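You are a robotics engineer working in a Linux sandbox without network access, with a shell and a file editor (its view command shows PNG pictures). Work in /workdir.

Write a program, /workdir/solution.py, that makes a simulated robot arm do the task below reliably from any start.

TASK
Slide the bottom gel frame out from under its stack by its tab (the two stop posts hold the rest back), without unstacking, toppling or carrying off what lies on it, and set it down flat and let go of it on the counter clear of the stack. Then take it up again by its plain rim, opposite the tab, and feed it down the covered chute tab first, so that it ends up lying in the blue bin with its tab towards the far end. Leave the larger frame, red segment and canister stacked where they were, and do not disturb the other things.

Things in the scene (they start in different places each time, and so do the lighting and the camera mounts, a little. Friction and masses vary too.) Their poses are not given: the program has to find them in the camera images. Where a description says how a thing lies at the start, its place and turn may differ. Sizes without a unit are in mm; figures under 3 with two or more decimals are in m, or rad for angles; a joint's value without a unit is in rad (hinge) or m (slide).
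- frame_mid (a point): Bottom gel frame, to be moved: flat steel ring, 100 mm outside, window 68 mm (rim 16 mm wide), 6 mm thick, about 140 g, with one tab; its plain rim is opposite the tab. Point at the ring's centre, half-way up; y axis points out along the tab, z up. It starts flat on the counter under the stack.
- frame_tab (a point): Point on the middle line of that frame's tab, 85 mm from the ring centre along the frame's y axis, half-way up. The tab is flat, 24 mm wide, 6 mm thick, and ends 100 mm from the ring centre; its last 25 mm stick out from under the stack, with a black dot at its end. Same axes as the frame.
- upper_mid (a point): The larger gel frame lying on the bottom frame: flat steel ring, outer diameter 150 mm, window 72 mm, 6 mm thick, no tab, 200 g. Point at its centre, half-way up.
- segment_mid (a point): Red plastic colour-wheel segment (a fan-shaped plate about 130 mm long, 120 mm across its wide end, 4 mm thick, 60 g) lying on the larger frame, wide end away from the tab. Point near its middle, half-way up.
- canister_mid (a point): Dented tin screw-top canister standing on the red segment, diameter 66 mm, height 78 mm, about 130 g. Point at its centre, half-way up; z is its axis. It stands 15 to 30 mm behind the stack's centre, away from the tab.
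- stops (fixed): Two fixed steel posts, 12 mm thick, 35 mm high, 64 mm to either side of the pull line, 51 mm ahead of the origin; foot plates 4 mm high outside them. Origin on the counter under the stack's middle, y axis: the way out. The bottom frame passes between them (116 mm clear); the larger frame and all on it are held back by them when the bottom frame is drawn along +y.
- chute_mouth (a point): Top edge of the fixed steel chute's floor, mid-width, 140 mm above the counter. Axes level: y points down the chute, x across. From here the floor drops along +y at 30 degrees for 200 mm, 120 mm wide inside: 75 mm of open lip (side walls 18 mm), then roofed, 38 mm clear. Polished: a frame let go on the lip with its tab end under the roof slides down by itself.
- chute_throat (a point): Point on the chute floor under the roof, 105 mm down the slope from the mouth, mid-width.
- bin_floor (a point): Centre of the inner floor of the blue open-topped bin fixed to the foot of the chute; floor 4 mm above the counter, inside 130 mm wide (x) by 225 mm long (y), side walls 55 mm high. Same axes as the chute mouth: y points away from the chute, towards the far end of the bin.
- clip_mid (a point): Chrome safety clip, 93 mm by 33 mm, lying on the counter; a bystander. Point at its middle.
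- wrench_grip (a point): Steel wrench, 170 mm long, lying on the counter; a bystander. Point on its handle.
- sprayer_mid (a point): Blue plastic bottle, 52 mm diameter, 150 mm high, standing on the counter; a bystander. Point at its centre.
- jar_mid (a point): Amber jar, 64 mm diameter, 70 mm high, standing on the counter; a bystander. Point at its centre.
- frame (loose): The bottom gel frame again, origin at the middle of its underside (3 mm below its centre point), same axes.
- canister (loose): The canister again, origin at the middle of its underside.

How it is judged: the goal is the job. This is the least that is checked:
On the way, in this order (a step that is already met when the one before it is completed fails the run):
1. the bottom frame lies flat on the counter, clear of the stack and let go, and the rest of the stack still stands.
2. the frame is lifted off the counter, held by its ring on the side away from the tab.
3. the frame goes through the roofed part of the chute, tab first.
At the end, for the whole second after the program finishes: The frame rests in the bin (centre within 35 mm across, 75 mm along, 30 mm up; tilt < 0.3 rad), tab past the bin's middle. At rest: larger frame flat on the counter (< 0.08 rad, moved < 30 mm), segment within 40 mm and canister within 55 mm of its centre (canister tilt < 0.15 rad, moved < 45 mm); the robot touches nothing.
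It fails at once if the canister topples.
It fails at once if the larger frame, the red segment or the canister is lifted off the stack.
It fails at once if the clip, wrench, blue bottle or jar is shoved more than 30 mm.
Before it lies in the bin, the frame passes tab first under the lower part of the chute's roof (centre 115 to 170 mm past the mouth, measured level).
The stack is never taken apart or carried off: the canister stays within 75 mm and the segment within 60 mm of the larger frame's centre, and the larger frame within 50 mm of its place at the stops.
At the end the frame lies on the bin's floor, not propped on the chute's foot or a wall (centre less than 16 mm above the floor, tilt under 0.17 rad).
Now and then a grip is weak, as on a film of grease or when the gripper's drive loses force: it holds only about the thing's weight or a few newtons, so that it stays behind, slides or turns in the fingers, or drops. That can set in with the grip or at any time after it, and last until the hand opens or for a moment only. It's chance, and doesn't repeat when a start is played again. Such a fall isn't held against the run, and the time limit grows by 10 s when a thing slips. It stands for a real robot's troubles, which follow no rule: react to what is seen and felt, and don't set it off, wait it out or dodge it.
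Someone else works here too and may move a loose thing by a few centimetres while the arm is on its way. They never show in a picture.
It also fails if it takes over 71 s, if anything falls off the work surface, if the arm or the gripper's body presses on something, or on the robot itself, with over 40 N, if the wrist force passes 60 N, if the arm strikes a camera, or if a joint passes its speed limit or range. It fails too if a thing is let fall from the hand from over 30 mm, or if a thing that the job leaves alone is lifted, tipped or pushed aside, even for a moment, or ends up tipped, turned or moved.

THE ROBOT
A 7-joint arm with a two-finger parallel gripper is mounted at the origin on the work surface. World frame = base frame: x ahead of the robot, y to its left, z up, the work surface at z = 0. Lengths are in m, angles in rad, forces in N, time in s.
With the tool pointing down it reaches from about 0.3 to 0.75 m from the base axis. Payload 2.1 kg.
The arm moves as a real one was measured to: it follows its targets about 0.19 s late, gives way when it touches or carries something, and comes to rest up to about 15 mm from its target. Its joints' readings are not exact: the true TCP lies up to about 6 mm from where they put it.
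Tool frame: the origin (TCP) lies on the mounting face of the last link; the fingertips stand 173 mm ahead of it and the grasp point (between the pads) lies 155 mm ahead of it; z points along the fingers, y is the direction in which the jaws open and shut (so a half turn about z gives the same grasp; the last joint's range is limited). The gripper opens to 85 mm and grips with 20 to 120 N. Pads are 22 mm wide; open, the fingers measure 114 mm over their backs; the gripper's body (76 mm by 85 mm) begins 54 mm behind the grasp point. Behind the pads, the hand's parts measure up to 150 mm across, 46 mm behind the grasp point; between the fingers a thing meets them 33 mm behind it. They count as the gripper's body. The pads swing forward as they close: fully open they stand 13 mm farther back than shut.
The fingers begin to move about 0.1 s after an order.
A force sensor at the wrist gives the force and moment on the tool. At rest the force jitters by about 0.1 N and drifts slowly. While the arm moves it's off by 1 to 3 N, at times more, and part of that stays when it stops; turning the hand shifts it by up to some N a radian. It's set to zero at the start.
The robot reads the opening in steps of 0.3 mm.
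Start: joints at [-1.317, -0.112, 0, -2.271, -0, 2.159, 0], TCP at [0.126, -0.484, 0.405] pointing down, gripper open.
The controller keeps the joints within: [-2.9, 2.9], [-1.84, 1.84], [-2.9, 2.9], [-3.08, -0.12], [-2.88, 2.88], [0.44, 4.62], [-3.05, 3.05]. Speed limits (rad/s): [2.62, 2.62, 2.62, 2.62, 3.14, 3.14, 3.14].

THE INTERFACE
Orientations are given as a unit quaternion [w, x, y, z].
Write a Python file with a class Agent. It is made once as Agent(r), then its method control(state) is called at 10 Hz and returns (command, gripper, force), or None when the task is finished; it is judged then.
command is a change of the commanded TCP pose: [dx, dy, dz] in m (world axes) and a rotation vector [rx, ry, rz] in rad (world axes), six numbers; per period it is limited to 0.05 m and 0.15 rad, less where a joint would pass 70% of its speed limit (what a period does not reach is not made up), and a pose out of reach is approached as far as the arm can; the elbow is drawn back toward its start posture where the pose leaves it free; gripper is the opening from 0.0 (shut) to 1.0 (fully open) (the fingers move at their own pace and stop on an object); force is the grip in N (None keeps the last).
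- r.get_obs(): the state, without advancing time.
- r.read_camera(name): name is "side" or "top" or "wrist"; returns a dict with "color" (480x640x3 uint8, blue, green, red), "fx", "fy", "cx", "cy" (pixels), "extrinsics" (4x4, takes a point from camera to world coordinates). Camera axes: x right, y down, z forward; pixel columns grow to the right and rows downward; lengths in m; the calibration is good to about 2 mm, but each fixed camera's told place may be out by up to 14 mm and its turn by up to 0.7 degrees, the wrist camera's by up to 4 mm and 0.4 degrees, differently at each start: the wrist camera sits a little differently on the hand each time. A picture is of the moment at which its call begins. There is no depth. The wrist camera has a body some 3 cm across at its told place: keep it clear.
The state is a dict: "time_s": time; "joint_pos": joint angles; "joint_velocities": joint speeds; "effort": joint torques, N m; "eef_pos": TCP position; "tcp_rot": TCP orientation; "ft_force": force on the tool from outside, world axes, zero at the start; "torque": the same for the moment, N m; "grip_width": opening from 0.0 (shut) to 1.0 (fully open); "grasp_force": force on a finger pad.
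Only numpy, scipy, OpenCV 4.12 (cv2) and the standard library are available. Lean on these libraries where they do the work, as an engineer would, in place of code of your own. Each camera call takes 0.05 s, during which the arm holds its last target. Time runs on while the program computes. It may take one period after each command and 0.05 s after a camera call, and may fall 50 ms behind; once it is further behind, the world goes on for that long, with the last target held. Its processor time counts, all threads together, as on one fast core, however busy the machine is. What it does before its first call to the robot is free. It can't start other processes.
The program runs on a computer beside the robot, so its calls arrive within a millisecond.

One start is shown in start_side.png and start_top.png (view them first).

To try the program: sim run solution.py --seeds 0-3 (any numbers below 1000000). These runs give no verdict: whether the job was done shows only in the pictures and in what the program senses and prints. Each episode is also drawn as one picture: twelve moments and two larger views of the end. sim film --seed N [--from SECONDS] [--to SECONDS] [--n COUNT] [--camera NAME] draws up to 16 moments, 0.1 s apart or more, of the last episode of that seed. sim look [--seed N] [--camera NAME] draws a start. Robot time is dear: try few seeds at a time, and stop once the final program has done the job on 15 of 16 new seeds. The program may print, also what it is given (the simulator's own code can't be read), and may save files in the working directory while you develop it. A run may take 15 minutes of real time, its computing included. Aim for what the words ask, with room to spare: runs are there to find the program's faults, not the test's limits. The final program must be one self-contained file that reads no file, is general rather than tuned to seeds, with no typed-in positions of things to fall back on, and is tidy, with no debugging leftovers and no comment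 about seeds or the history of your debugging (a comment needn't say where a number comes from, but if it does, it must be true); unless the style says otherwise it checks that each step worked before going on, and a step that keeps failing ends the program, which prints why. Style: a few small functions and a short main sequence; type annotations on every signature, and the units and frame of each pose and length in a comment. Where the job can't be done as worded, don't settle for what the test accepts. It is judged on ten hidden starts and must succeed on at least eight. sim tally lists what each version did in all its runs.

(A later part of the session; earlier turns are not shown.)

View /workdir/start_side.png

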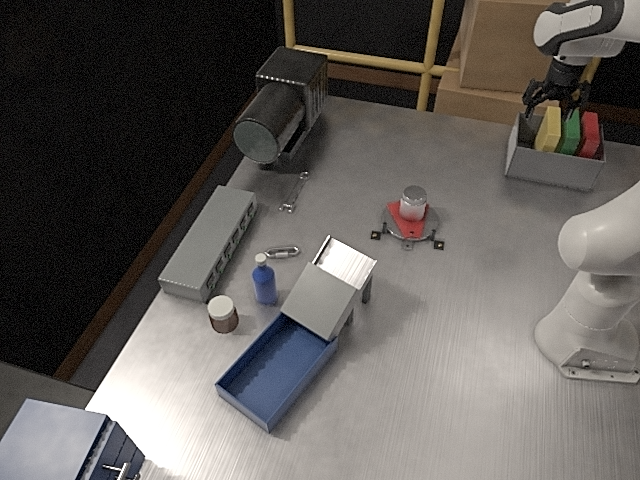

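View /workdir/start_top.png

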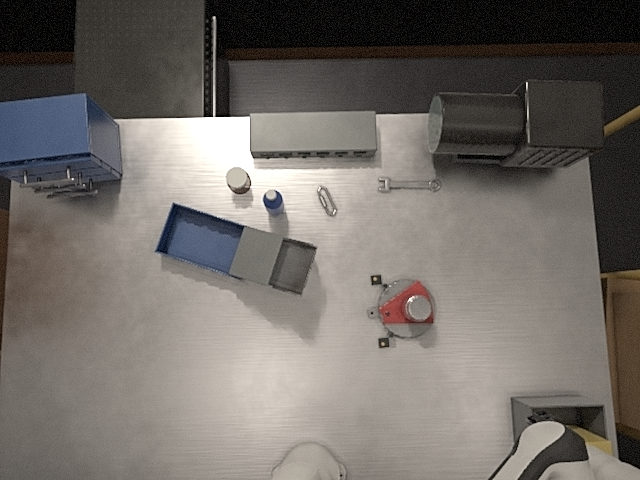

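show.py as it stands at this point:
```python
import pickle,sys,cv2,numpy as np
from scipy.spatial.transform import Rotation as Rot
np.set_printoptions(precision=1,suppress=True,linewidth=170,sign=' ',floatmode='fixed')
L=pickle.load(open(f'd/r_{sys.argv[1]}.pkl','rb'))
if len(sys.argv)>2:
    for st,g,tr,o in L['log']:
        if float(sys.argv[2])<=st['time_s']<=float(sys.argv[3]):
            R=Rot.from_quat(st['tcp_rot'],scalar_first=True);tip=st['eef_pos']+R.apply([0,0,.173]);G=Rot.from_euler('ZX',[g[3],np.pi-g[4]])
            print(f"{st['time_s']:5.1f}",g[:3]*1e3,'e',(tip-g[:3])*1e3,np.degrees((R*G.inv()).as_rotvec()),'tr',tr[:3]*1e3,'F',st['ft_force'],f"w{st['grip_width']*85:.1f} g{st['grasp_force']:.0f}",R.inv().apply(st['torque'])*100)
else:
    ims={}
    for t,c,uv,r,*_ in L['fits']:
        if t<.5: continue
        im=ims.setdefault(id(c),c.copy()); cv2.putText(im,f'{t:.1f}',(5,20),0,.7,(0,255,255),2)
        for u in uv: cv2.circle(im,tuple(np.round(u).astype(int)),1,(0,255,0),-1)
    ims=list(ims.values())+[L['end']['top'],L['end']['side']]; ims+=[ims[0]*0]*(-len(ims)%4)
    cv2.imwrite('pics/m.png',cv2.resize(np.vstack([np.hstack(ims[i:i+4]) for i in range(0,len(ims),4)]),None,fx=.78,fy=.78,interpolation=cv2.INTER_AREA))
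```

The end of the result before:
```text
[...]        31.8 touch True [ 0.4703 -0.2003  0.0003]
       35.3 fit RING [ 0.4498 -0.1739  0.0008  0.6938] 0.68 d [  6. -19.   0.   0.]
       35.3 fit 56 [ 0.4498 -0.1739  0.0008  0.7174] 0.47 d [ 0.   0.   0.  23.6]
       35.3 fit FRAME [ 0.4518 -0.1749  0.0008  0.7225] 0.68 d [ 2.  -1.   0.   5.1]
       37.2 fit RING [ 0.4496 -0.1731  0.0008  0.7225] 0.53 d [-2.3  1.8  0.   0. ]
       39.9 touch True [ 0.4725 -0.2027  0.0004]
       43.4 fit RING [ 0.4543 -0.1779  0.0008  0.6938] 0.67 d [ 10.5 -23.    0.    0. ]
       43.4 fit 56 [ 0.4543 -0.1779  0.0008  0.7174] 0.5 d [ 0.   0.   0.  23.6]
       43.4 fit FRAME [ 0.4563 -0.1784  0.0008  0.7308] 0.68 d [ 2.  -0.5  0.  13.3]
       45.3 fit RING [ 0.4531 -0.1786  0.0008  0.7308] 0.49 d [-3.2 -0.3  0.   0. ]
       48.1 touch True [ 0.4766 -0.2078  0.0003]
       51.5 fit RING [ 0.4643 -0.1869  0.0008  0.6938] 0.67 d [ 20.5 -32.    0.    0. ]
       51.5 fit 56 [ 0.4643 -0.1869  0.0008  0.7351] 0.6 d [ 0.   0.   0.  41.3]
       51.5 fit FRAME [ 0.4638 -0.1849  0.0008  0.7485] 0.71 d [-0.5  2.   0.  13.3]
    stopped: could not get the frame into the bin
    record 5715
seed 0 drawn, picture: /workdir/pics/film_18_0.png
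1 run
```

```bash
cd /workdir; python3 show.py 5715; python3 show.py 5715 7 26
```

View /workdir/pics/m.png

```text
  7.1 [ 496.9 -233.3   40.8] e [ 0.3 -1.0 -2.0] [ 0.1  0.0  0.5] tr [ 4.6 -2.7  4.5] F [-0.7 -1.3  0.0] w44.0 g0 [  9.1 -12.3  -1.9]
  7.2 [ 496.9 -233.1   38.8] e [ 2.6 -2.1  1.5] [-0.0 -0.2  0.7] tr [ 4.5 -2.4  5.0] F [-0.6 -0.9 -0.0] w44.0 g0 [  6.7 -12.7  -1.0]
  7.3 [ 496.8 -232.7   33.8] e [ 3.1 -2.7  6.7] [-0.1 -0.2  1.0] tr [ 3.8 -1.9  5.1] F [-0.7 -1.4 -0.2] w44.0 g0 [  7.7 -12.3  -0.4]
  7.4 [ 496.7 -232.1   27.7] e [ 3.1 -3.4 12.9] [-0.2 -0.2  1.3] tr [ 3.1 -1.4  4.6] F [-0.7 -1.3 -0.0] w44.0 g0 [  8.7 -12.5  -1.6]
  7.5 [ 496.7 -231.7   22.7] e [ 3.1 -3.8 16.8] [-0.2 -0.2  1.6] tr [ 2.3 -0.7  3.0] F [-0.5 -1.1  0.3] w44.0 g0 [  7.0 -12.1  -1.5]
  7.6 [ 496.6 -231.5   20.8] e [ 2.5 -3.3 14.8] [-0.2 -0.2  1.5] tr [ 1.6  0.2  0.0] F [-0.9 -1.4  0.1] w44.0 g0 [  6.3 -13.0  -1.8]
  7.7 [ 496.6 -231.5   20.8] e [ 1.3 -2.0  8.8] [-0.1 -0.1  1.2] tr [ 0.9  0.9 -3.2] F [-1.1 -0.6  0.2] w44.0 g0 [  7.3 -12.3  -2.3]
  7.8 [ 496.6 -231.5   20.8] e [ 0.1 -0.6  2.7] [-0.0 -0.0  0.8] tr [ 0.6  1.4 -5.4] F [-0.6 -0.9 -0.2] w44.0 g0 [  8.0 -12.2  -2.1]
  7.9 [ 496.6 -231.5   20.8] e [-0.6  0.5 -1.9] [ 0.1  0.1  0.5] tr [ 0.6  1.6 -6.1] F [-0.9 -0.3  0.2] w44.0 g0 [  7.3 -11.3  -0.7]
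  8.0 [ 496.6 -231.5   20.8] e [-0.8  0.9 -4.4] [ 0.1  0.1  0.2] tr [ 0.7  1.4 -5.6] F [-0.8 -1.6 -0.5] w44.0 g0 [  6.0 -11.0  -1.7]
  8.1 [ 496.6 -231.5   20.8] e [-0.9  1.0 -5.1] [ 0.1  0.1  0.0] tr [ 0.9  1.2 -4.5] F [-0.8 -1.4 -0.2] w44.0 g0 [  7.1 -11.3  -0.8]
  8.2 [ 496.6 -231.5   20.8] e [-0.7  0.8 -5.0] [ 0.1  0.1 -0.1] tr [ 1.1  1.0 -3.2] F [-0.7 -1.3  0.3] w44.0 g0 [  7.2 -11.6  -1.7]
  8.3 [ 496.6 -231.5   20.8] e [-0.7  0.6 -5.0] [ 0.1  0.1 -0.2] tr [ 1.3  0.7 -2.0] F [-0.7 -1.7  0.1] w44.0 g0 [  7.6 -12.4  -1.9]
  8.4 [ 496.6 -231.5   20.8] e [-0.8  0.5 -5.0] [ 0.0  0.1 -0.2] tr [ 1.5  0.6 -0.7] F [-0.9 -1.5  0.1] w44.0 g0 [  7.3 -13.0  -1.1]
  8.5 [ 496.6 -231.5   20.8] e [-0.8  0.3 -5.0] [ 0.0  0.1 -0.2] tr [ 1.7  0.5  0.5] F [-0.8 -1.3  0.0] w44.0 g0 [  5.8 -12.2  -1.4]
  8.6 [ 496.6 -231.5   20.8] e [-0.8  0.2 -5.0] [ 0.0  0.0 -0.2] tr [ 1.9  0.4  1.8] F [-0.7 -1.6 -0.2] w44.0 g0 [  7.5 -11.5  -1.7]
  8.7 [ 496.6 -231.5   19.7] e [-0.4  0.1 -3.7] [ 0.0  0.0 -0.2] tr [ 2.1  0.3  3.0] F [-0.5 -1.3  0.2] w44.0 g0 [  8.5 -12.3  -1.2]
  8.8 [ 496.6 -231.5   17.0] e [ 0.1 -0.1 -0.4] [-0.0 -0.0 -0.2] tr [ 2.2  0.3  4.2] F [-0.8 -1.3 -0.2] w44.0 g0 [  6.5 -11.8  -1.2]
  8.9 [ 496.6 -231.5   13.3] e [ 0.4 -0.1  3.5] [-0.1 -0.1 -0.2] tr [ 2.2  0.3  5.0] F [-1.0 -1.3 -0.0] w44.0 g0 [  8.1 -11.7  -2.3]
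  9.0 [ 496.6 -231.5    9.5] e [ 0.4 -0.1  7.3] [-0.1 -0.1 -0.2] tr [ 2.1  0.4  5.1] F [-0.8 -1.4  0.1] w44.0 g0 [  7.2 -12.6  -0.5]
  9.1 [ 496.6 -231.5    6.8] e [ 0.4 -0.1 10.0] [-0.1 -0.1 -0.2] tr [ 2.0  0.4  4.2] F [-0.8 -1.4  0.1] w44.0 g0 [  8.1 -12.0  -1.9]
  9.2 [ 496.6 -231.5    5.8] e [ 0.5 -0.1 10.4] [-0.1 -0.1 -0.2] tr [ 1.9  0.4  2.4] F [-0.8 -1.3  0.1] w44.0 g0 [  7.4 -12.6  -1.5]
  9.3 [ 496.6 -231.5    4.5] e [ 0.4  0.1  9.7] [-0.1 -0.1 -0.2] tr [ 1.8  0.4  0.0] F [-0.4 -1.4 -0.1] w44.0 g0 [  8.2 -11.2  -1.7]
  9.4 [ 496.6 -231.5    3.4] e [ 0.1  0.3  7.8] [-0.1 -0.1 -0.2] tr [ 1.7  0.4 -2.1] F [-0.7 -1.1  0.6] w44.0 g0 [  6.3 -11.9  -2.9]
  9.5 [ 496.6 -231.5    2.2] e [-0.4  0.6  5.3] [-0.0 -0.0 -0.2] tr [ 1.6  0.3 -3.8] F [-0.4 -1.3 -0.3] w44.0 g0 [  6.3 -12.9  -1.9]
  9.6 [ 496.6 -231.5    1.0] e [-1.0  0.9  2.7] [ 0.0  0.0 -0.2] tr [ 1.7  0.2 -4.8] F [ 0.0 -1.7  0.2] w44.0 g0 [  7.3 -11.6  -1.2]
  9.7 [ 496.6 -231.5   -0.2] e [-1.5  1.1  0.7] [ 0.0  0.0 -0.2] tr [ 2.0 -0.0 -5.2] F [-0.7 -1.5 -0.2] w44.0 g0 [  6.8 -12.4  -2.1]
  9.8 [ 496.6 -231.5   -1.4] e [-1.3  1.0  1.1] [ 0.0 -0.0 -0.2] tr [ 2.3 -0.3 -5.0] F [-2.5 -0.4  4.6] w44.0 g2 [44.9 -5.3 -2.6]
  9.9 [ 496.6 -231.5    2.2] e [-1.3  1.0 -2.5] [ 0.0 -0.0 -0.2] tr [ 2.7 -0.6 -5.0] F [-2.6 -0.5  3.4] w44.0 g2 [53.5 -5.7 -2.5]
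 10.0 [ 496.6 -231.5    2.2] e [-1.3  1.1 -2.5] [ 0.0 -0.0 -0.2] tr [ 3.0 -0.8 -5.0] F [-2.4 -0.4  3.6] w44.0 g2 [54.5 -5.7 -1.1]
 10.1 [ 496.6 -231.5    2.2] e [ 1.5 -0.1 -1.1] [-0.2 -0.4 -0.2] tr [ 3.3 -1.1 -4.4] F [ 1.3 -1.6  0.7] w30.9 g1 [-43.2 -12.7  -2.6]
 10.2 [ 496.6 -231.5    2.2] e [ 2.8 -0.6 -0.2] [-0.2 -0.6 -0.2] tr [ 2.9 -1.1 -4.1] F [-0.9 -1.0 -1.2] w21.3 g59 [13.2 -4.6  1.8]
 10.3 [ 496.6 -231.5    2.2] e [ 2.8 -0.6 -0.3] [-0.2 -0.5 -0.2] tr [ 2.2 -0.9 -4.1] F [-1.1 -0.8  2.8] w21.3 g60 [27.1 -0.7  2.4]
 10.4 [ 496.6 -231.5    2.2] e [ 2.8 -0.6 -0.3] [-0.2 -0.5 -0.2] tr [ 1.6 -0.8 -4.0] F [-1.1 -0.9  2.9] w21.3 g60 [27.1 -0.2  2.4]
 10.5 [ 496.6 -231.5    2.2] e [ 2.8 -0.6 -0.3] [-0.2 -0.5 -0.2] tr [ 0.9 -0.6 -3.9] F [-1.1 -0.7  3.0] w21.3 g60 [ 27.6   0.8   1.9]
 10.6 [ 496.6 -231.5    2.2] e [ 2.8 -0.6 -0.3] [-0.2 -0.5 -0.2] tr [ 0.2 -0.5 -3.8] F [-1.1 -0.7  3.2] w21.3 g60 [ 27.8   4.0   3.6]
 10.7 [ 496.7 -231.3    2.2] e [ 2.6 -0.9 -0.3] [-0.2 -0.5 -0.2] tr [-0.5 -0.3 -3.7] F [-1.2 -0.7  3.0] w21.3 g60 [ 27.8   3.6   3.1]
 10.8 [ 497.0 -230.7    2.2] e [ 2.4 -1.5 -0.3] [-0.2 -0.5 -0.3] tr [-1.2 -0.2 -3.7] F [-1.2 -0.8  3.2] w21.3 g60 [ 28.9   0.5   5.0]
 10.9 [ 497.5 -229.6    2.2] e [ 1.9 -2.5 -0.3] [-0.3 -0.5 -0.3] tr [-1.9  0.0 -3.6] F [-1.1 -1.2  3.3] w21.3 g60 [26.4 -8.5  4.9]
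 11.0 [ 498.2 -228.1    2.2] e [ 1.2 -4.0 -0.4] [-0.3 -0.5 -0.4] tr [-2.4  0.4 -3.5] F [-1.3 -1.7  3.7] w21.3 g60 [ 23.4 -23.7   5.0]
 11.1 [ 499.0 -226.2    2.2] e [ 0.3 -5.9 -0.4] [-0.3 -0.5 -0.5] tr [-2.9  1.0 -3.4] F [-1.6 -2.6  4.1] w21.3 g60 [ 24.2 -46.4   6.1]
 11.2 [ 500.1 -223.8    2.2] e [-0.7 -8.1 -0.4] [-0.3 -0.5 -0.6] tr [-3.2  2.0 -3.3] F [-2.1 -3.2  4.7] w21.3 g61 [ 27.6 -78.2   5.0]
 11.3 [ 501.3 -221.1    2.2] e [ -1.9 -10.7  -0.4] [-0.3 -0.5 -0.7] tr [-3.3  3.5 -3.2] F [-2.6 -4.8  5.2] w21.3 g61 [  24.8 -115.8    4.0]
 11.4 [ 502.7 -218.0    2.2] e [ -3.1 -13.1  -0.4] [-0.3 -0.4 -0.7] tr [-3.1  5.4 -3.1] F [-2.5 -5.8  4.8] w21.3 g61 [  19.4 -132.8    1.3]
 11.5 [ 504.3 -214.4    2.2] e [ -3.8 -14.1  -0.4] [-0.3 -0.4 -0.6] tr [-2.7  7.9 -3.0] F [-2.9 -6.4  5.2] w21.3 g61 [  20.1 -149.9    3.5]
 11.6 [ 505.7 -210.4    2.2] e [ -4.0 -14.1  -0.4] [-0.3 -0.3 -0.3] tr [-2.2 10.6 -2.9] F [-3.0 -6.8  6.0] w21.3 g61 [  15.0 -159.5    4.6]
 11.7 [ 507.1 -206.0    2.2] e [ -3.7 -13.7  -0.4] [-0.2 -0.2  0.3] tr [-1.5 13.1 -2.8] F [-2.1 -7.7  5.4] w21.3 g61 [  12.5 -176.8    7.7]
 11.8 [ 508.6 -201.2    2.2] e [ -3.4 -13.3  -0.4] [-0.2 -0.2  0.8] tr [-1.0 15.4 -2.7] F [-3.5 -8.0  4.8] w21.3 g61 [   6.3 -191.5    5.8]
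 11.9 [ 510.2 -196.1    2.2] e [ -3.1 -12.8  -0.4] [-0.2 -0.1  1.0] tr [-0.5 17.5 -2.6] F [-1.9 -8.7  4.9] w21.3 g62 [   1.0 -203.3    5.2]
 12.0 [ 511.9 -190.7    2.2] e [ -2.7 -12.1  -0.4] [-0.2 -0.1  1.0] tr [-0.1 19.5 -2.5] F [-3.1 -8.9  4.1] w21.3 g62 [  -4.8 -208.2    4.6]
 12.1 [ 513.8 -184.9    2.2] e [ -2.3 -11.0  -0.4] [-0.2 -0.1  0.9] tr [ 0.1 21.1 -2.4] F [-2.2 -7.8  4.1] w21.3 g62 [ -11.5 -191.1    4.6]
 12.2 [ 515.7 -178.9    2.2] e [-1.6 -9.2 -0.4] [-0.2 -0.1  0.7] tr [ 0.2 22.4 -2.3] F [-2.4 -7.2  4.9] w21.3 g62 [ -14.8 -182.4    3.3]
 12.3 [ 517.6 -172.6    2.2] e [-1.2 -7.3 -0.4] [-0.2 -0.1  0.6] tr [ 0.2 23.2 -2.2] F [-2.0 -6.5  5.1] w21.3 g61 [ -18.9 -172.4    3.9]
 12.4 [ 519.7 -166.1    2.2] e [-0.9 -5.7 -0.4] [-0.2 -0.0  0.4] tr [-0.1 23.5 -2.1] F [-2.5 -6.4  4.9] w21.3 g61 [ -21.8 -164.9    5.0]
 12.5 [ 521.8 -159.4    2.2] e [-1.0 -4.9 -0.4] [-0.2  0.0  0.3] tr [-0.3 23.3 -2.0] F [-2.1 -5.0  5.0] w21.3 g61 [ -22.7 -158.8    5.2]
 12.6 [ 524.0 -152.5    2.2] e [-1.2 -4.7 -0.4] [-0.1  0.0  0.2] tr [-0.6 22.8 -1.9] F [-2.4 -5.9  4.9] w21.3 g61 [ -22.1 -155.9    4.5]
 12.7 [ 526.2 -145.5    2.2] e [-1.6 -5.0 -0.4] [-0.1  0.0  0.1] tr [-0.9 22.3 -1.8] F [-2.1 -6.8  4.7] w21.3 g61 [ -23.4 -151.8    3.4]
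 12.8 [ 528.5 -138.3    2.2] e [-2.1 -5.5 -0.3] [-0.1  0.0  0.0] tr [-1.0 21.8 -1.7] F [-2.7 -6.1  4.8] w21.3 g61 [ -23.9 -152.5    4.1]
 12.9 [ 527.5 -132.6    2.2] e [ 0.7 -4.4 -0.3] [-0.0  0.0 -1.0] tr [-1.1 21.4 -1.6] F [-1.7 -6.5  4.2] w21.3 g61 [ -23.7 -149.3    4.9]
 13.0 [ 520.2 -130.0    2.2] e [ 9.3 -0.3 -0.4] [ 0.0  0.0 -3.4] tr [-1.1 21.4 -1.6] F [-1.0 -6.6  4.9] w21.3 g61 [ -38.1 -150.1    5.6]
 13.1 [ 512.8 -127.5    2.2] e [16.0  3.4 -0.4] [ 0.2  0.2 -5.4] tr [-1.1 21.4 -1.6] F [ 0.5 -5.5  4.6] w21.3 g60 [ -70.7 -114.0    2.5]
 13.2 [ 505.4 -124.9    2.2] e [19.7  6.8 -0.3] [ 0.4  0.4 -6.3] tr [-1.1 21.4 -1.6] F [ 1.4 -4.3  3.2] w21.3 g60 [-86.1 -86.3  -1.3]
 13.3 [ 498.1 -122.3    2.2] e [21.0  9.7 -0.2] [ 0.6  0.8 -6.7] tr [-1.1 21.4 -1.6] F [ 1.8 -4.0  3.4] w21.3 g59 [-81.4 -73.3  -3.7]
 13.4 [ 490.7 -119.7    2.2] e [21.5 12.1 -0.2] [ 0.7  1.0 -6.8] tr [-1.1 21.4 -1.6] F [ 0.8 -3.2  4.4] w21.3 g59 [-81.7 -70.6  -5.1]
 13.5 [ 483.4 -117.1    2.2] e [21.7 13.9 -0.2] [ 0.8  1.1 -6.8] tr [-1.1 21.4 -1.6] F [ 1.0 -2.0  2.6] w21.3 g59 [-81.1 -67.9  -3.7]
 13.6 [ 476.2 -114.6    2.2] e [21.6 15.2 -0.2] [ 0.9  1.1 -6.9] tr [-1.1 21.4 -1.6] F [ 1.2 -2.9  2.8] w21.3 g60 [-77.2 -65.8  -0.9]
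 13.7 [ 469.0 -112.1    2.2] e [21.4 16.1 -0.2] [ 1.0  1.1 -6.9] tr [-1.1 21.4 -1.6] F [ 1.1 -2.7  3.7] w21.3 g60 [-71.1 -64.3  -1.9]
 13.8 [ 462.1 -109.6    2.2] e [21.1 16.7 -0.2] [ 1.1  1.1 -6.9] tr [-1.1 21.4 -1.6] F [ 0.9 -3.8  3.4] w21.3 g60 [-68.5 -65.2  -1.2]
 13.9 [ 455.2 -107.2    2.2] e [20.7 17.2 -0.2] [ 1.2  1.2 -6.8] tr [-1.1 21.4 -1.6] F [ 0.9 -3.5  3.5] w21.3 g60 [-66.6 -67.9  -1.7]
 14.0 [ 448.6 -104.9    2.2] e [20.2 17.5 -0.3] [ 1.2  1.2 -6.7] tr [-1.1 21.4 -1.6] F [ 1.1 -2.6  3.8] w21.3 g60 [-63.9 -69.2  -0.3]
 14.1 [ 442.1 -102.6    2.2] e [19.6 17.8 -0.3] [ 1.3  1.2 -6.6] tr [-1.1 21.4 -1.6] F [ 1.6 -2.6  3.3] w21.3 g60 [-61.4 -70.3  -1.0]
 14.2 [ 435.9 -100.4    2.2] e [18.9 18.2 -0.3] [ 1.3  1.2 -6.5] tr [-1.1 21.4 -1.6] F [ 1.5 -2.7  2.9] w21.3 g60 [-57.4 -72.4  -0.4]
 14.3 [430.0 -98.3   2.2] e [18.2 18.5 -0.3] [ 1.3  1.3 -6.3] tr [-1.1 21.4 -1.6] F [ 1.9 -2.7  4.0] w21.3 g60 [-54.0 -73.9  -0.3]
 14.4 [424.3 -96.3   2.2] e [17.4 18.7 -0.4] [ 1.3  1.3 -6.1] tr [-1.1 21.4 -1.6] F [ 1.6 -2.3  2.2] w21.3 g60 [-50.8 -75.4  -1.0]
 14.5 [418.9 -94.4   2.2] e [16.7 19.1 -0.4] [ 1.3  1.3 -5.9] tr [-1.1 21.4 -1.6] F [ 2.3 -2.3  3.5] w21.3 g60 [-48.8 -75.4   0.4]
 14.6 [413.9 -92.7   2.2] e [15.8 19.3 -0.4] [ 1.3  1.3 -5.6] tr [-1.1 21.4 -1.6] F [ 2.0 -3.2  2.8] w21.3 g60 [-45.6 -76.0   1.2]
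 14.7 [409.1 -91.0   2.2] e [15.0 19.5 -0.4] [ 1.3  1.3 -5.4] tr [-3.7 16.1 -1.5] F [ 1.6 -2.9  3.3] w21.3 g60 [-43.1 -72.5   0.2]
 14.8 [404.7 -89.5   2.2] e [14.0 18.4 -0.5] [ 1.2  1.2 -4.7] tr [-6.3 10.8 -1.4] F [ 1.4 -1.3  2.2] w21.3 g60 [-58.7 -56.6  -1.1]
 14.9 [400.7 -88.0   2.2] e [12.6 15.3 -0.6] [ 1.0  0.9 -3.7] tr [-8.7  5.8 -1.3] F [ 2.4 -1.3  2.6] w21.3 g60 [-71.5 -40.3  -1.9]
 15.0 [397.1 -86.8   2.2] e [10.6 11.3 -0.7] [ 0.8  0.6 -2.6] tr [-10.8   1.6  -1.1] F [ 2.4 -0.9  2.8] w21.3 g60 [-76.6 -33.8  -2.6]
 15.1 [393.9 -85.6   2.2] e [ 8.3  7.2 -0.7] [ 0.6  0.4 -1.6] tr [-12.6  -1.5  -1.0] F [ 1.2 -0.1  2.6] w21.3 g60 [-74.8 -33.2  -3.6]
 15.2 [391.0 -84.6   2.2] e [ 5.8  3.6 -0.7] [ 0.4  0.2 -0.8] tr [-13.8  -3.6  -0.8] F [ 3.0 -0.1  2.1] w21.3 g60 [-70.8 -33.2  -3.2]
 15.3 [388.6 -83.8   2.2] e [ 3.3  0.5 -0.8] [ 0.2  0.1 -0.2] tr [-14.6  -4.7  -0.6] F [ 1.9 -0.5  1.5] w21.3 g60 [-65.5 -35.5  -2.4]
 15.4 [386.6 -83.1   2.2] e [ 0.8 -1.8 -0.8] [ 0.1  0.1  0.2] tr [-14.8  -5.0  -0.4] F [ 2.6 -1.2  2.1] w21.3 g60 [-54.7 -39.6  -2.2]
 15.5 [385.1 -82.5   2.2] e [-1.4 -3.4 -0.7] [-0.0  0.1  0.4] tr [-14.5  -4.7  -0.2] F [ 1.8 -1.6  1.9] w21.3 g60 [-46.0 -40.7  -1.1]
 15.6 [384.0 -82.2   2.2] e [-3.3 -4.2 -0.7] [-0.1  0.2  0.6] tr [-13.8  -4.0  -0.1] F [ 2.2 -1.8  1.9] w21.3 g60 [-37.1 -42.3  -1.5]
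 15.7 [383.3 -81.9   2.2] e [-4.8 -4.4 -0.7] [-0.1  0.2  0.6] tr [-12.7  -3.1   0.1] F [ 2.3 -1.5  1.8] w21.3 g59 [-28.4 -43.7  -1.7]
 15.8 [383.1 -81.8   2.2] e [-5.8 -4.4 -0.7] [-0.1  0.2  0.7] tr [-11.3  -2.0   0.3] F [ 1.7 -1.7  1.4] w21.3 g59 [-22.1 -44.4  -0.3]
 15.9 [383.1 -81.8   2.2] e [-6.1 -4.3 -0.7] [-0.1  0.3  0.7] tr [-9.8 -1.0  0.5] F [ 1.3 -2.2  1.3] w21.3 g60 [-10.0 -47.5   0.1]
 16.0 [383.1 -81.8   2.2] e [-6.1 -4.3 -0.7] [-0.1  0.3  0.7] tr [-8.3  0.1  0.6] F [ 1.1 -2.6  1.6] w21.3 g60 [  2.0 -51.2   1.7]
 16.1 [383.1 -81.8   2.2] e [-6.1 -4.2 -0.7] [-0.1  0.3  0.8] tr [-6.8  1.2  0.8] F [ 0.8 -3.1  1.4] w21.3 g60 [ 17.1 -57.3   3.0]
 16.2 [383.1 -81.8   2.2] e [-6.4 -3.2 -0.9] [-0.1  0.3  0.9] tr [-5.2  2.2  1.0] F [-0.1 -1.8 -0.2] w34.5 g0 [13.3 -8.5 -0.9]
 16.3 [383.1 -81.8   2.2] e [-6.1 -1.3 -1.0] [-0.1  0.3  1.2] tr [-3.6  3.0  1.2] F [ 0.3 -1.6 -0.0] w44.0 g0 [10.5 -7.5 -2.0]
 16.4 [383.1 -81.8   2.2] e [-5.8  0.2 -1.0] [-0.2  0.3  1.4] tr [-2.1  3.3  1.4] F [-0.3 -2.1 -0.0] w44.0 g0 [ 9.9 -8.8 -2.1]
 16.5 [383.1 -81.8   6.5] e [-5.6  1.2 -5.3] [-0.2  0.3  1.3] tr [-0.7  3.3  1.7] F [-0.1 -1.3  0.1] w44.0 g0 [10.6 -9.0 -2.2]
 16.6 [383.1 -81.8  17.7] e [ -5.0   1.8 -16.2] [-0.2  0.3  1.1] tr [-0.7  3.3  1.7] F [ 0.1 -1.4 -0.5] w44.0 g0 [12.6 -6.2 -1.2]
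 16.7 [383.1 -81.8  31.6] e [ -2.6   1.6 -27.3] [-0.2 -0.1  0.7] tr [-0.7  3.3  1.7] F [ 0.2 -0.7 -0.5] w44.0 g0 [11.5 -9.1 -2.0]
 16.8 [383.1 -81.8  42.9] e [ -0.4   0.9 -31.7] [-0.2 -0.4  0.2] tr [-0.7  3.3  1.7] F [ 0.3 -1.3 -0.6] w44.0 g0 [13.1 -6.9 -2.6]
 16.9 [383.1 -81.8  47.2] e [  1.4   0.1 -25.0] [-0.4 -0.4 -0.1] tr [-0.7  3.3  1.7] F [ 1.0 -2.5 -0.7] w44.0 g0 [13.3 -7.1 -1.8]
 17.0 [383.1 -81.8  50.6] e [  3.6  -0.5 -16.5] [-0.5 -0.7 -0.3] tr [-0.7  3.3  1.7] F [-0.4 -2.0  1.6] w44.0 g0 [12.1 -6.7 -2.1]
 17.1 [383.1 -81.8  60.9] e [  5.2  -0.5 -17.4] [-0.7 -0.9 -0.3] tr [-0.7  3.3  1.7] F [ 0.1 -1.2  1.6] w44.0 g0 [10.9 -7.3 -1.8]
 17.2 [383.1 -81.8  77.8] e [  5.2  -0.2 -27.4] [-0.7 -0.8 -0.3] tr [-0.7  3.3  1.7] F [ 0.5 -1.9 -0.5] w44.0 g0 [11.2 -6.2 -1.1]
 17.3 [383.1 -81.8 100.9] e [  3.8  -0.1 -42.5] [-0.7 -0.5 -0.3] tr [-0.7  3.3  1.7] F [ 0.1 -1.5 -1.3] w44.0 g0 [12.0 -5.7 -1.8]
 17.4 [385.5 -84.0 110.8] e [  0.3   1.6 -39.0] [-0.7 -0.2  2.6] tr [-0.7  3.3  1.7] F [-0.7 -1.8 -2.3] w44.0 g0 [14.9 -3.8 -1.4]
 17.5 [389.7 -88.0 110.8] e [ -2.4   4.1 -21.4] [-0.8 -0.3  7.3] tr [-0.7  3.3  1.7] F [ 0.7 -0.2 -2.0] w44.0 g0 [11.3 -5.9 -1.7]
 17.6 [394.6 -92.4 110.8] e [-4.4  6.5 -6.7] [-1.0 -0.9 10.5] tr [-0.7  3.3  1.7] F [ 0.2 -0.1  0.3] w44.0 g0 [12.7 -6.3 -2.0]
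 17.7 [399.8 -97.3 110.8] e [-7.0  9.7  0.5] [-1.1 -1.3 12.6] tr [-0.7  3.3  1.7] F [-1.1 -0.9  0.7] w44.0 g0 [13.2 -4.4 -1.7]
 17.8 [ 405.4 -102.4  110.8] e [-9.9 12.3  2.4] [-1.2 -1.5 14.0] tr [-0.7  3.3  1.7] F [ 0.1 -0.8  0.5] w44.0 g0 [13.1 -3.7 -2.6]
 17.9 [ 411.2 -107.7  110.8] e [-12.5  13.3   3.0] [-1.2 -1.6 14.8] tr [-0.7  3.3  1.7] F [-1.0 -0.3  0.8] w44.0 g0 [15.2 -4.1 -2.5]
 18.0 [ 417.0 -113.1  110.8] e [-13.9  13.3   3.0] [-1.2 -1.6 15.2] tr [-0.7  3.3  1.7] F [-1.7 -1.5 -0.2] w44.0 g0 [16.5 -6.8 -1.9]
 18.1 [ 422.8 -118.4  110.8] e [-14.2  12.9   2.9] [-1.1 -1.7 15.3] tr [-0.7  3.3  1.7] F [-2.3 -1.8 -0.5] w44.0 g0 [14.7 -8.1 -2.1]
 18.2 [ 428.3 -123.5  110.8] e [-13.8  12.5   2.7] [-1.0 -1.7 15.0] tr [-0.7  3.3  1.7] F [-1.6 -3.0 -1.1] w44.0 g0 [ 13.7 -11.6  -1.0]
 18.3 [ 433.6 -128.4  110.8] e [-13.0  12.3   2.6] [-1.0 -1.8 14.4] tr [-0.7  3.3  1.7] F [-0.3 -1.5  1.6] w44.0 g0 [ 11.9 -11.3  -2.0]
 18.4 [ 438.4 -132.8  110.8] e [-11.9  12.2   2.4] [-0.9 -1.8 13.5] tr [-0.7  3.3  1.7] F [-1.8 -1.0  0.4] w44.0 g0 [ 11.0 -12.8  -2.2]
 18.5 [ 442.7 -136.8  110.8] e [-10.5  12.1   2.2] [-0.8 -1.8 12.4] tr [-0.7  3.3  1.7] F [-1.6 -1.4  0.9] w44.0 g0 [  9.6 -13.7  -1.9]
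 18.6 [ 446.3 -140.1  110.8] e [-9.0 11.9  2.1] [-0.7 -1.9 11.0] tr [-0.7  3.3  1.7] F [-1.3 -0.3 -0.5] w44.0 g0 [  8.5 -14.1  -2.2]
 18.7 [ 449.2 -142.8  110.8] e [-7.2 11.5  2.0] [-0.6 -1.9  9.4] tr [-0.7  3.3  1.7] F [-0.8 -1.2  0.6] w44.0 g0 [  8.6 -14.2  -1.5]
 18.8 [ 451.4 -144.8  110.8] e [-5.4 10.7  1.8] [-0.5 -1.9  7.6] tr [-0.7  3.3  1.7] F [-1.1  0.6 -0.0] w44.0 g0 [  7.2 -14.2  -1.9]
 18.9 [ 452.7 -146.0  110.8] e [-3.5  9.5  1.6] [-0.4 -1.9  5.6] tr [-0.7  3.3  1.7] F [-0.4 -0.4 -0.8] w44.0 g0 [  6.1 -13.1  -1.5]
 19.0 [ 453.1 -146.4  110.8] e [-1.7  7.9  1.4] [-0.3 -1.9  3.5] tr [-0.7  3.3  1.7] F [-1.3 -1.0  0.1] w44.0 g0 [  5.8 -14.6  -1.0]
 19.1 [ 453.1 -146.4  110.8] e [-0.3  6.4  1.2] [-0.3 -1.9  1.9] tr [-0.7  3.3  1.7] F [-1.3 -1.6  0.1] w44.0 g0 [  6.8 -13.8  -1.6]
 19.2 [ 453.1 -146.4  110.8] e [ 0.3  5.5  1.0] [-0.2 -1.9  1.1] tr [-0.6  1.7  1.4] F [-1.4 -0.7  0.2] w44.0 g0 [  5.8 -12.8  -2.1]
 19.3 [ 453.1 -146.4  110.8] e [-0.4  4.9  0.7] [-0.2 -1.7  0.6] tr [-0.7  0.3  1.1] F [-1.3 -1.2 -0.8] w44.0 g0 [  6.9 -14.3  -1.5]
 19.4 [ 453.1 -146.4  110.8] e [-1.8  4.0  0.6] [-0.0 -1.3  0.1] tr [-0.6 -0.9  1.0] F [-1.2 -0.7 -0.1] w44.0 g0 [  6.3 -13.1  -0.6]
 19.5 [ 453.1 -146.4  110.8] e [-3.1  3.0  0.6] [ 0.1 -0.9 -0.2] tr [-0.1 -1.9  0.8] F [-1.2 -1.1 -0.1] w44.0 g0 [  4.4 -13.0  -1.1]
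 19.6 [ 453.1 -146.4  110.8] e [-4.0  1.9  0.6] [ 0.2 -0.6 -0.4] tr [ 0.7 -2.6  0.7] F [-1.1 -0.5  0.0] w44.0 g0 [  5.7 -13.0  -1.1]
 19.7 [ 453.1 -146.4  110.8] e [-4.4  0.8  0.5] [ 0.2 -0.3 -0.5] tr [ 1.7 -3.1  0.5] F [-1.2 -0.9  0.2] w44.0 g0 [  4.2 -13.4  -1.6]
 19.8 [ 453.1 -146.4  110.8] e [-4.3 -0.2  0.4] [ 0.2 -0.1 -0.4] tr [ 2.8 -3.3  0.4] F [-1.3 -1.1 -0.3] w44.0 g0 [  2.9 -12.1  -1.4]
 19.9 [ 453.1 -146.4  110.8] e [-3.8 -0.9  0.3] [ 0.2  0.0 -0.4] tr [ 3.9 -3.3  0.3] F [-1.0 -1.0 -0.0] w44.0 g0 [  3.2 -13.2  -0.9]
 20.1 [ 455.4 -154.1  110.8] e [-4.9  6.0  0.0] [ 0.1  0.1 -0.5] tr [ 4.8 -3.0  0.2] F [-1.0 -0.7 -0.4] w44.0 g0 [  5.4 -10.0  -1.7]
 20.2 [ 461.6 -175.2  110.8] e [-9.8 25.0  0.2] [ 0.0  0.1 -1.2] tr [ 4.8 -3.0  0.2] F [-1.3 -0.3  0.0] w40.1 g0 [10.9 -8.8 -1.1]
 20.3 [ 467.4 -194.7  101.0] e [-12.3  36.6  11.0] [-0.2  0.0 -1.8] tr [ 4.8 -3.0  0.2] F [-1.1 -0.3  0.8] w40.1 g0 [13.4 -9.0 -2.4]
 20.4 [ 467.4 -194.7   70.9] e [-7.1 21.9 40.7] [-0.3 -0.2 -1.5] tr [ 4.8 -3.0  0.2] F [-0.2 -0.8  1.5] w40.1 g0 [ 1.3 -7.9 -1.1]
 20.5 [ 467.4 -194.7   48.8] e [-6.0  7.9 53.2] [-0.1  0.3 -1.5] tr [ 4.8 -3.0  0.2] F [-2.0 -2.4  2.3] w40.1 g0 [ -6.4 -15.7  -0.6]
 20.6 [ 467.4 -194.7   40.8] e [-6.4  1.0 40.6] [ 0.0  0.8 -1.6] tr [ 4.8 -3.0  0.2] F [ 0.1 -2.7  0.6] w40.1 g0 [ -5.7 -14.2  -0.3]
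 20.7 [ 467.4 -194.7   40.8] e [-7.7  0.6 17.2] [ 0.2  1.4 -1.5] tr [ 4.8 -3.0  0.2] F [ 0.4 -0.9 -2.6] w40.1 g0 [ 2.3 -5.4 -1.4]
 20.8 [ 467.4 -194.7   40.8] e [-8.8  1.1  0.9] [ 0.4  2.0 -1.4] tr [ 4.8 -3.0  0.2] F [-2.3 -1.9 -1.3] w40.1 g0 [  1.0 -10.4  -0.7]
 20.9 [ 467.4 -194.7   40.8] e [-8.2  0.8 -5.3] [ 0.5  2.2 -1.4] tr [ 7.0 -3.3 -0.0] F [-0.9 -1.2 -1.2] w40.1 g0 [  1.0 -11.0  -1.6]
 21.0 [ 467.4 -194.7   40.8] e [-5.3 -0.4 -4.4] [ 0.4  1.9 -1.3] tr [ 9.1 -3.5  1.3] F [-1.0 -1.7 -0.2] w40.1 g0 [ 1.2 -9.0 -0.7]
 21.1 [ 467.4 -194.7   40.8] e [-1.0 -2.2 -1.9] [ 0.2  1.4 -1.0] tr [10.4 -3.4  2.4] F [-0.4 -1.5  0.1] w40.1 g0 [ 0.2 -9.4 -1.5]
 21.2 [ 467.4 -194.7   40.8] e [ 2.7 -3.7  0.1] [ 0.0  0.9 -0.7] tr [10.7 -2.9  2.9] F [-0.7 -1.2  0.3] w40.1 g0 [ 1.5 -9.6 -1.0]
 21.3 [ 467.4 -194.7   40.8] e [ 5.2 -4.5  1.1] [-0.1  0.5 -0.4] tr [10.0 -1.9  2.9] F [-0.9 -0.5  0.2] w40.1 g0 [ 2.0 -9.9 -0.5]
 21.4 [ 467.4 -194.7   40.8] e [ 6.7 -4.5  1.5] [-0.2  0.2 -0.1] tr [ 8.7 -0.8  2.6] F [-1.2 -0.7 -0.1] w40.1 g0 [  3.7 -11.6  -0.6]
 21.5 [ 467.4 -194.7   40.8] e [ 7.7 -4.1  1.8] [-0.3  0.1  0.1] tr [ 7.0  0.3  2.2] F [-1.1 -1.0 -0.0] w40.1 g0 [  4.2 -11.3  -0.3]
 21.6 [ 467.4 -194.7   40.8] e [ 8.2 -3.7  1.9] [-0.3 -0.0  0.2] tr [ 5.1  1.3  1.8] F [-1.0 -0.8 -0.2] w40.1 g0 [  4.0 -10.1  -2.5]
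 21.7 [ 467.2 -194.6   38.8] e [ 7.7 -2.9  2.8] [-0.3 -0.0  0.3] tr [ 3.1  2.3  1.3] F [-0.8 -0.8  0.0] w40.1 g0 [  3.2 -11.0  -0.9]
 21.8 [ 466.6 -194.2   33.8] e [ 7.0 -2.6  6.6] [-0.3 -0.0  0.3] tr [ 1.2  2.9  1.1] F [-0.1 -0.7  0.3] w40.1 g0 [  3.5 -10.9  -0.4]
 21.9 [ 465.9 -193.7   27.7] e [ 5.5 -2.1 10.7] [-0.3 -0.0  0.3] tr [-0.4  3.5  0.7] F [-0.6 -0.9  1.2] w40.1 g0 [ 3.6 -9.7 -1.2]
 22.0 [ 465.4 -193.4   22.7] e [ 3.1 -1.2 12.5] [-0.3 -0.1  0.3] tr [-1.6  3.9 -0.4] F [-1.3 -0.8  0.7] w40.1 g0 [  4.5 -11.5  -0.3]
 22.1 [ 465.2 -193.2   20.8] e [ 0.3  0.0  9.9] [-0.3 -0.1  0.4] tr [-2.3  4.1 -2.3] F [-1.0 -1.1  0.2] w40.1 g0 [  5.0 -11.6  -1.4]
 22.2 [ 465.2 -193.2   20.8] e [-2.2  1.1  4.7] [-0.2 -0.0  0.4] tr [-2.3  4.1 -4.3] F [-1.6 -1.3  0.5] w40.1 g0 [  5.8 -11.1  -1.3]
 22.3 [ 465.2 -193.2   20.8] e [-3.6  1.8  0.4] [-0.2  0.0  0.4] tr [-1.7  3.8 -5.5] F [-0.5 -0.4 -0.0] w40.1 g0 [  5.6 -10.8  -1.5]
 22.4 [ 465.2 -193.2   20.8] e [-4.0  2.0 -2.5] [-0.2  0.1  0.4] tr [-0.8  3.4 -5.6] F [-0.9 -0.6 -0.1] w40.1 g0 [ 3.9 -9.7 -1.2]
 22.5 [ 465.2 -193.2   20.8] e [-4.3  2.1 -3.8] [-0.1  0.1  0.4] tr [ 0.2  2.9 -5.0] F [-0.9 -0.8 -0.1] w40.1 g0 [  4.6 -11.8  -1.4]
 22.6 [ 465.2 -193.2   20.8] e [-4.3  2.1 -4.0] [-0.1  0.1  0.4] tr [ 1.3  2.3 -4.0] F [-1.0 -1.1  0.0] w40.1 g0 [  2.9 -10.2  -1.4]
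 22.7 [ 465.2 -193.2   20.8] e [-4.0  2.0 -3.8] [-0.2  0.1  0.4] tr [ 2.3  1.8 -3.0] F [-1.2 -0.9  0.2] w40.1 g0 [  5.0 -10.9  -0.8]
 22.8 [ 465.2 -193.2   20.8] e [-3.2  1.7 -3.3] [-0.2 -0.0  0.3] tr [ 3.4  1.3 -2.1] F [-0.6 -0.6 -0.2] w40.1 g0 [  4.1 -10.2  -1.7]
 22.9 [ 465.2 -193.2   20.8] e [-1.8  1.2 -2.5] [-0.2 -0.2  0.3] tr [ 4.1  0.9 -1.2] F [-1.4 -0.2  0.2] w40.1 g0 [  4.6 -12.2  -1.5]
 23.0 [ 465.2 -193.2   20.8] e [-0.3  0.6 -1.7] [-0.2 -0.3  0.2] tr [ 4.6  0.6 -0.6] F [-1.3 -0.9  0.2] w40.1 g0 [  4.8 -12.2  -2.1]
 23.1 [ 465.2 -193.2   20.8] e [ 0.9  0.2 -0.9] [-0.2 -0.4  0.1] tr [ 4.7  0.4 -0.2] F [-0.9 -0.9  0.3] w40.1 g0 [  4.3 -10.6  -0.7]
 23.2 [ 465.2 -193.2   19.7] e [ 1.6 -0.1  0.5] [-0.2 -0.5  0.0] tr [ 4.5  0.4  0.0] F [-1.1 -0.8  0.1] w40.1 g0 [  4.4 -11.1  -2.2]
 23.3 [ 465.2 -193.2   17.0] e [ 1.7 -0.1  3.3] [-0.2 -0.5 -0.0] tr [ 4.1  0.4  0.2] F [-1.1 -0.8 -0.1] w40.1 g0 [  4.6 -11.8  -0.1]
 23.4 [ 465.2 -193.2   13.3] e [ 1.7 -0.1  6.9] [-0.2 -0.5 -0.0] tr [ 3.7  0.4  0.0] F [-1.0 -0.9  0.4] w40.1 g0 [  4.6 -12.7  -2.0]
 23.5 [ 465.2 -193.2    9.5] e [ 0.9  0.3  9.4] [-0.1 -0.4 -0.0] tr [ 3.2  0.4 -0.8] F [-0.8 -0.4 -0.2] w40.1 g0 [  4.0 -11.0  -1.3]
 23.6 [ 465.2 -193.2    6.8] e [-0.7  1.0  9.3] [-0.0 -0.1 -0.1] tr [ 3.0  0.3 -2.2] F [-0.4 -0.7 -0.2] w40.1 g0 [  3.7 -11.6  -1.4]
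 23.7 [ 465.2 -193.2    5.8] e [-3.0  2.0  6.2] [ 0.2  0.3 -0.1] tr [ 3.2  0.1 -3.8] F [-1.1 -1.0  0.3] w40.1 g0 [  3.2 -12.1  -1.1]
 23.8 [ 465.2 -193.2    4.5] e [-4.4  2.6  3.4] [ 0.3  0.6 -0.1] tr [ 3.9 -0.4 -5.1] F [-0.3 -0.9  0.0] w40.1 g0 [  4.1 -10.3  -2.2]
 23.9 [ 465.2 -193.2    3.4] e [-4.4  2.6  1.4] [ 0.3  0.6 -0.1] tr [ 5.0 -1.1 -5.7] F [-0.6 -1.2 -0.4] w40.1 g0 [  3.9 -10.0  -1.1]
 24.0 [ 465.2 -193.2    2.2] e [-3.3  2.2  0.2] [ 0.3  0.6 -0.1] tr [ 6.1 -1.7 -5.7] F [-1.5 -0.8 -0.4] w40.1 g0 [  2.5 -11.1  -0.2]
 24.1 [ 465.2 -193.2    1.0] e [-1.7  1.5 -0.4] [ 0.2  0.4 -0.1] tr [ 7.0 -2.3 -5.5] F [-0.9 -0.8  0.0] w40.1 g0 [  2.8 -10.8  -1.7]
 24.2 [ 465.2 -193.2   -0.2] e [-0.6  1.1  0.7] [ 0.2  0.3 -0.1] tr [ 7.4 -2.6 -5.1] F [-0.6 -0.8  0.2] w40.1 g0 [  3.1 -12.3  -0.9]
 24.3 [ 465.2 -193.2   -1.4] e [ 0.2  0.8  1.7] [ 0.2  0.2 -0.1] tr [ 7.5 -2.9 -4.9] F [-6.4  0.4  8.8] w39.8 g5 [108.2 -99.5   4.9]
 24.4 [ 465.2 -193.2    2.7] e [ 0.2  0.8 -2.5] [ 0.2  0.2 -0.1] tr [ 7.5 -3.1 -4.9] F [-5.8  0.8  6.6] w39.8 g3 [126.6 -76.4   2.9]
 24.5 [ 465.2 -193.2    2.7] e [ 0.2  0.8 -2.5] [ 0.2  0.2 -0.1] tr [ 7.4 -3.3 -4.9] F [-6.0  0.6  7.1] w39.8 g4 [118.2 -85.0   4.5]
 24.6 [ 465.2 -193.2    2.7] e [ 2.9 -0.9 -1.3] [-0.0 -0.2 -0.1] tr [ 7.4 -3.5 -4.3] F [-0.7 -0.9  0.3] w26.7 g0 [  0.3 -10.8  -1.5]
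 24.7 [ 465.2 -193.2    2.7] e [ 4.1 -1.4 -0.7] [-0.1 -0.3 -0.1] tr [ 6.7 -3.3 -4.0] F [-2.7 -0.4  4.9] w12.6 g64 [ 32.5 -11.2  -1.2]
 24.8 [ 465.2 -193.2    2.7] e [ 4.7 -1.6 -0.5] [-0.1 -0.3 -0.1] tr [ 5.6 -2.9 -3.8] F [-1.2 -0.4  1.5] w12.0 g81 [12.8 -8.0 -0.9]
 24.9 [ 465.2 -193.2    2.7] e [ 4.6 -1.6 -0.5] [-0.1 -0.3 -0.1] tr [ 4.5 -2.5 -3.7] F [-1.3 -0.8  1.5] w12.0 g81 [  8.5 -16.0  -1.7]
 25.0 [ 465.2 -193.2    2.7] e [ 4.6 -1.6 -0.5] [-0.1 -0.3 -0.1] tr [ 3.3 -2.1 -3.6] F [-1.2 -0.8  1.5] w12.0 g81 [  9.7 -16.2  -0.6]
 25.1 [ 465.2 -193.2    2.7] e [ 4.6 -1.6 -0.5] [-0.1 -0.3 -0.1] tr [ 2.2 -1.7 -3.4] F [-1.2 -0.8  1.5] w12.0 g81 [  8.5 -15.8  -0.7]
 25.2 [ 465.2 -193.2    2.7] e [ 4.6 -1.6 -0.5] [-0.1 -0.3 -0.1] tr [ 1.0 -1.3 -3.3] F [-1.2 -0.9  1.5] w12.0 g81 [  7.6 -16.6   0.2]
 25.3 [ 465.2 -193.2    2.7] e [ 3.8 -1.3 -1.0] [-0.0 -0.3 -0.1] tr [-0.2 -0.9 -3.2] F [-1.3 -1.1  0.1] w25.2 g0 [  4.4 -11.3  -1.6]
 25.4 [ 465.2 -193.2    2.7] e [ 2.5 -0.7 -1.8] [ 0.0 -0.1 -0.1] tr [-1.1 -0.6 -2.9] F [-1.0 -0.8 -0.1] w39.2 g0 [  4.4 -11.3  -0.9]
 25.5 [ 465.2 -193.2    2.7] e [ 1.4 -0.3 -2.4] [ 0.1 -0.0 -0.0] tr [-1.7 -0.4 -2.5] F [-0.9 -1.2 -0.1] w40.1 g0 [  4.4 -11.7  -0.6]
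 25.6 [ 465.2 -193.2    7.0] e [ 1.2 -0.2 -6.8] [ 0.1 -0.0 -0.0] tr [-2.1 -0.3 -1.8] F [-0.4 -1.5  1.1] w40.1 g0 [-13.5 -10.7  -1.0]
 25.7 [ 465.2 -193.2   18.3] e [  1.3  -0.2 -18.0] [ 0.1 -0.0 -0.0] tr [-2.1 -0.3 -1.8] F [-1.4 -0.8  0.0] w40.1 g0 [  5.9 -12.2  -0.6]
 25.8 [ 465.2 -193.2   32.2] e [  2.5  -0.8 -29.9] [-0.0 -0.2 -0.0] tr [-2.1 -0.3 -1.8] F [-0.9 -1.1 -0.4] w40.1 g0 [  7.1 -12.0  -0.5]
 25.9 [ 465.2 -193.2   43.4] e [  4.6  -1.7 -34.5] [-0.2 -0.5 -0.0] tr [-2.1 -0.3 -1.8] F [-1.0 -1.2 -0.8] w40.1 g0 [  4.6 -12.3  -1.4]
```

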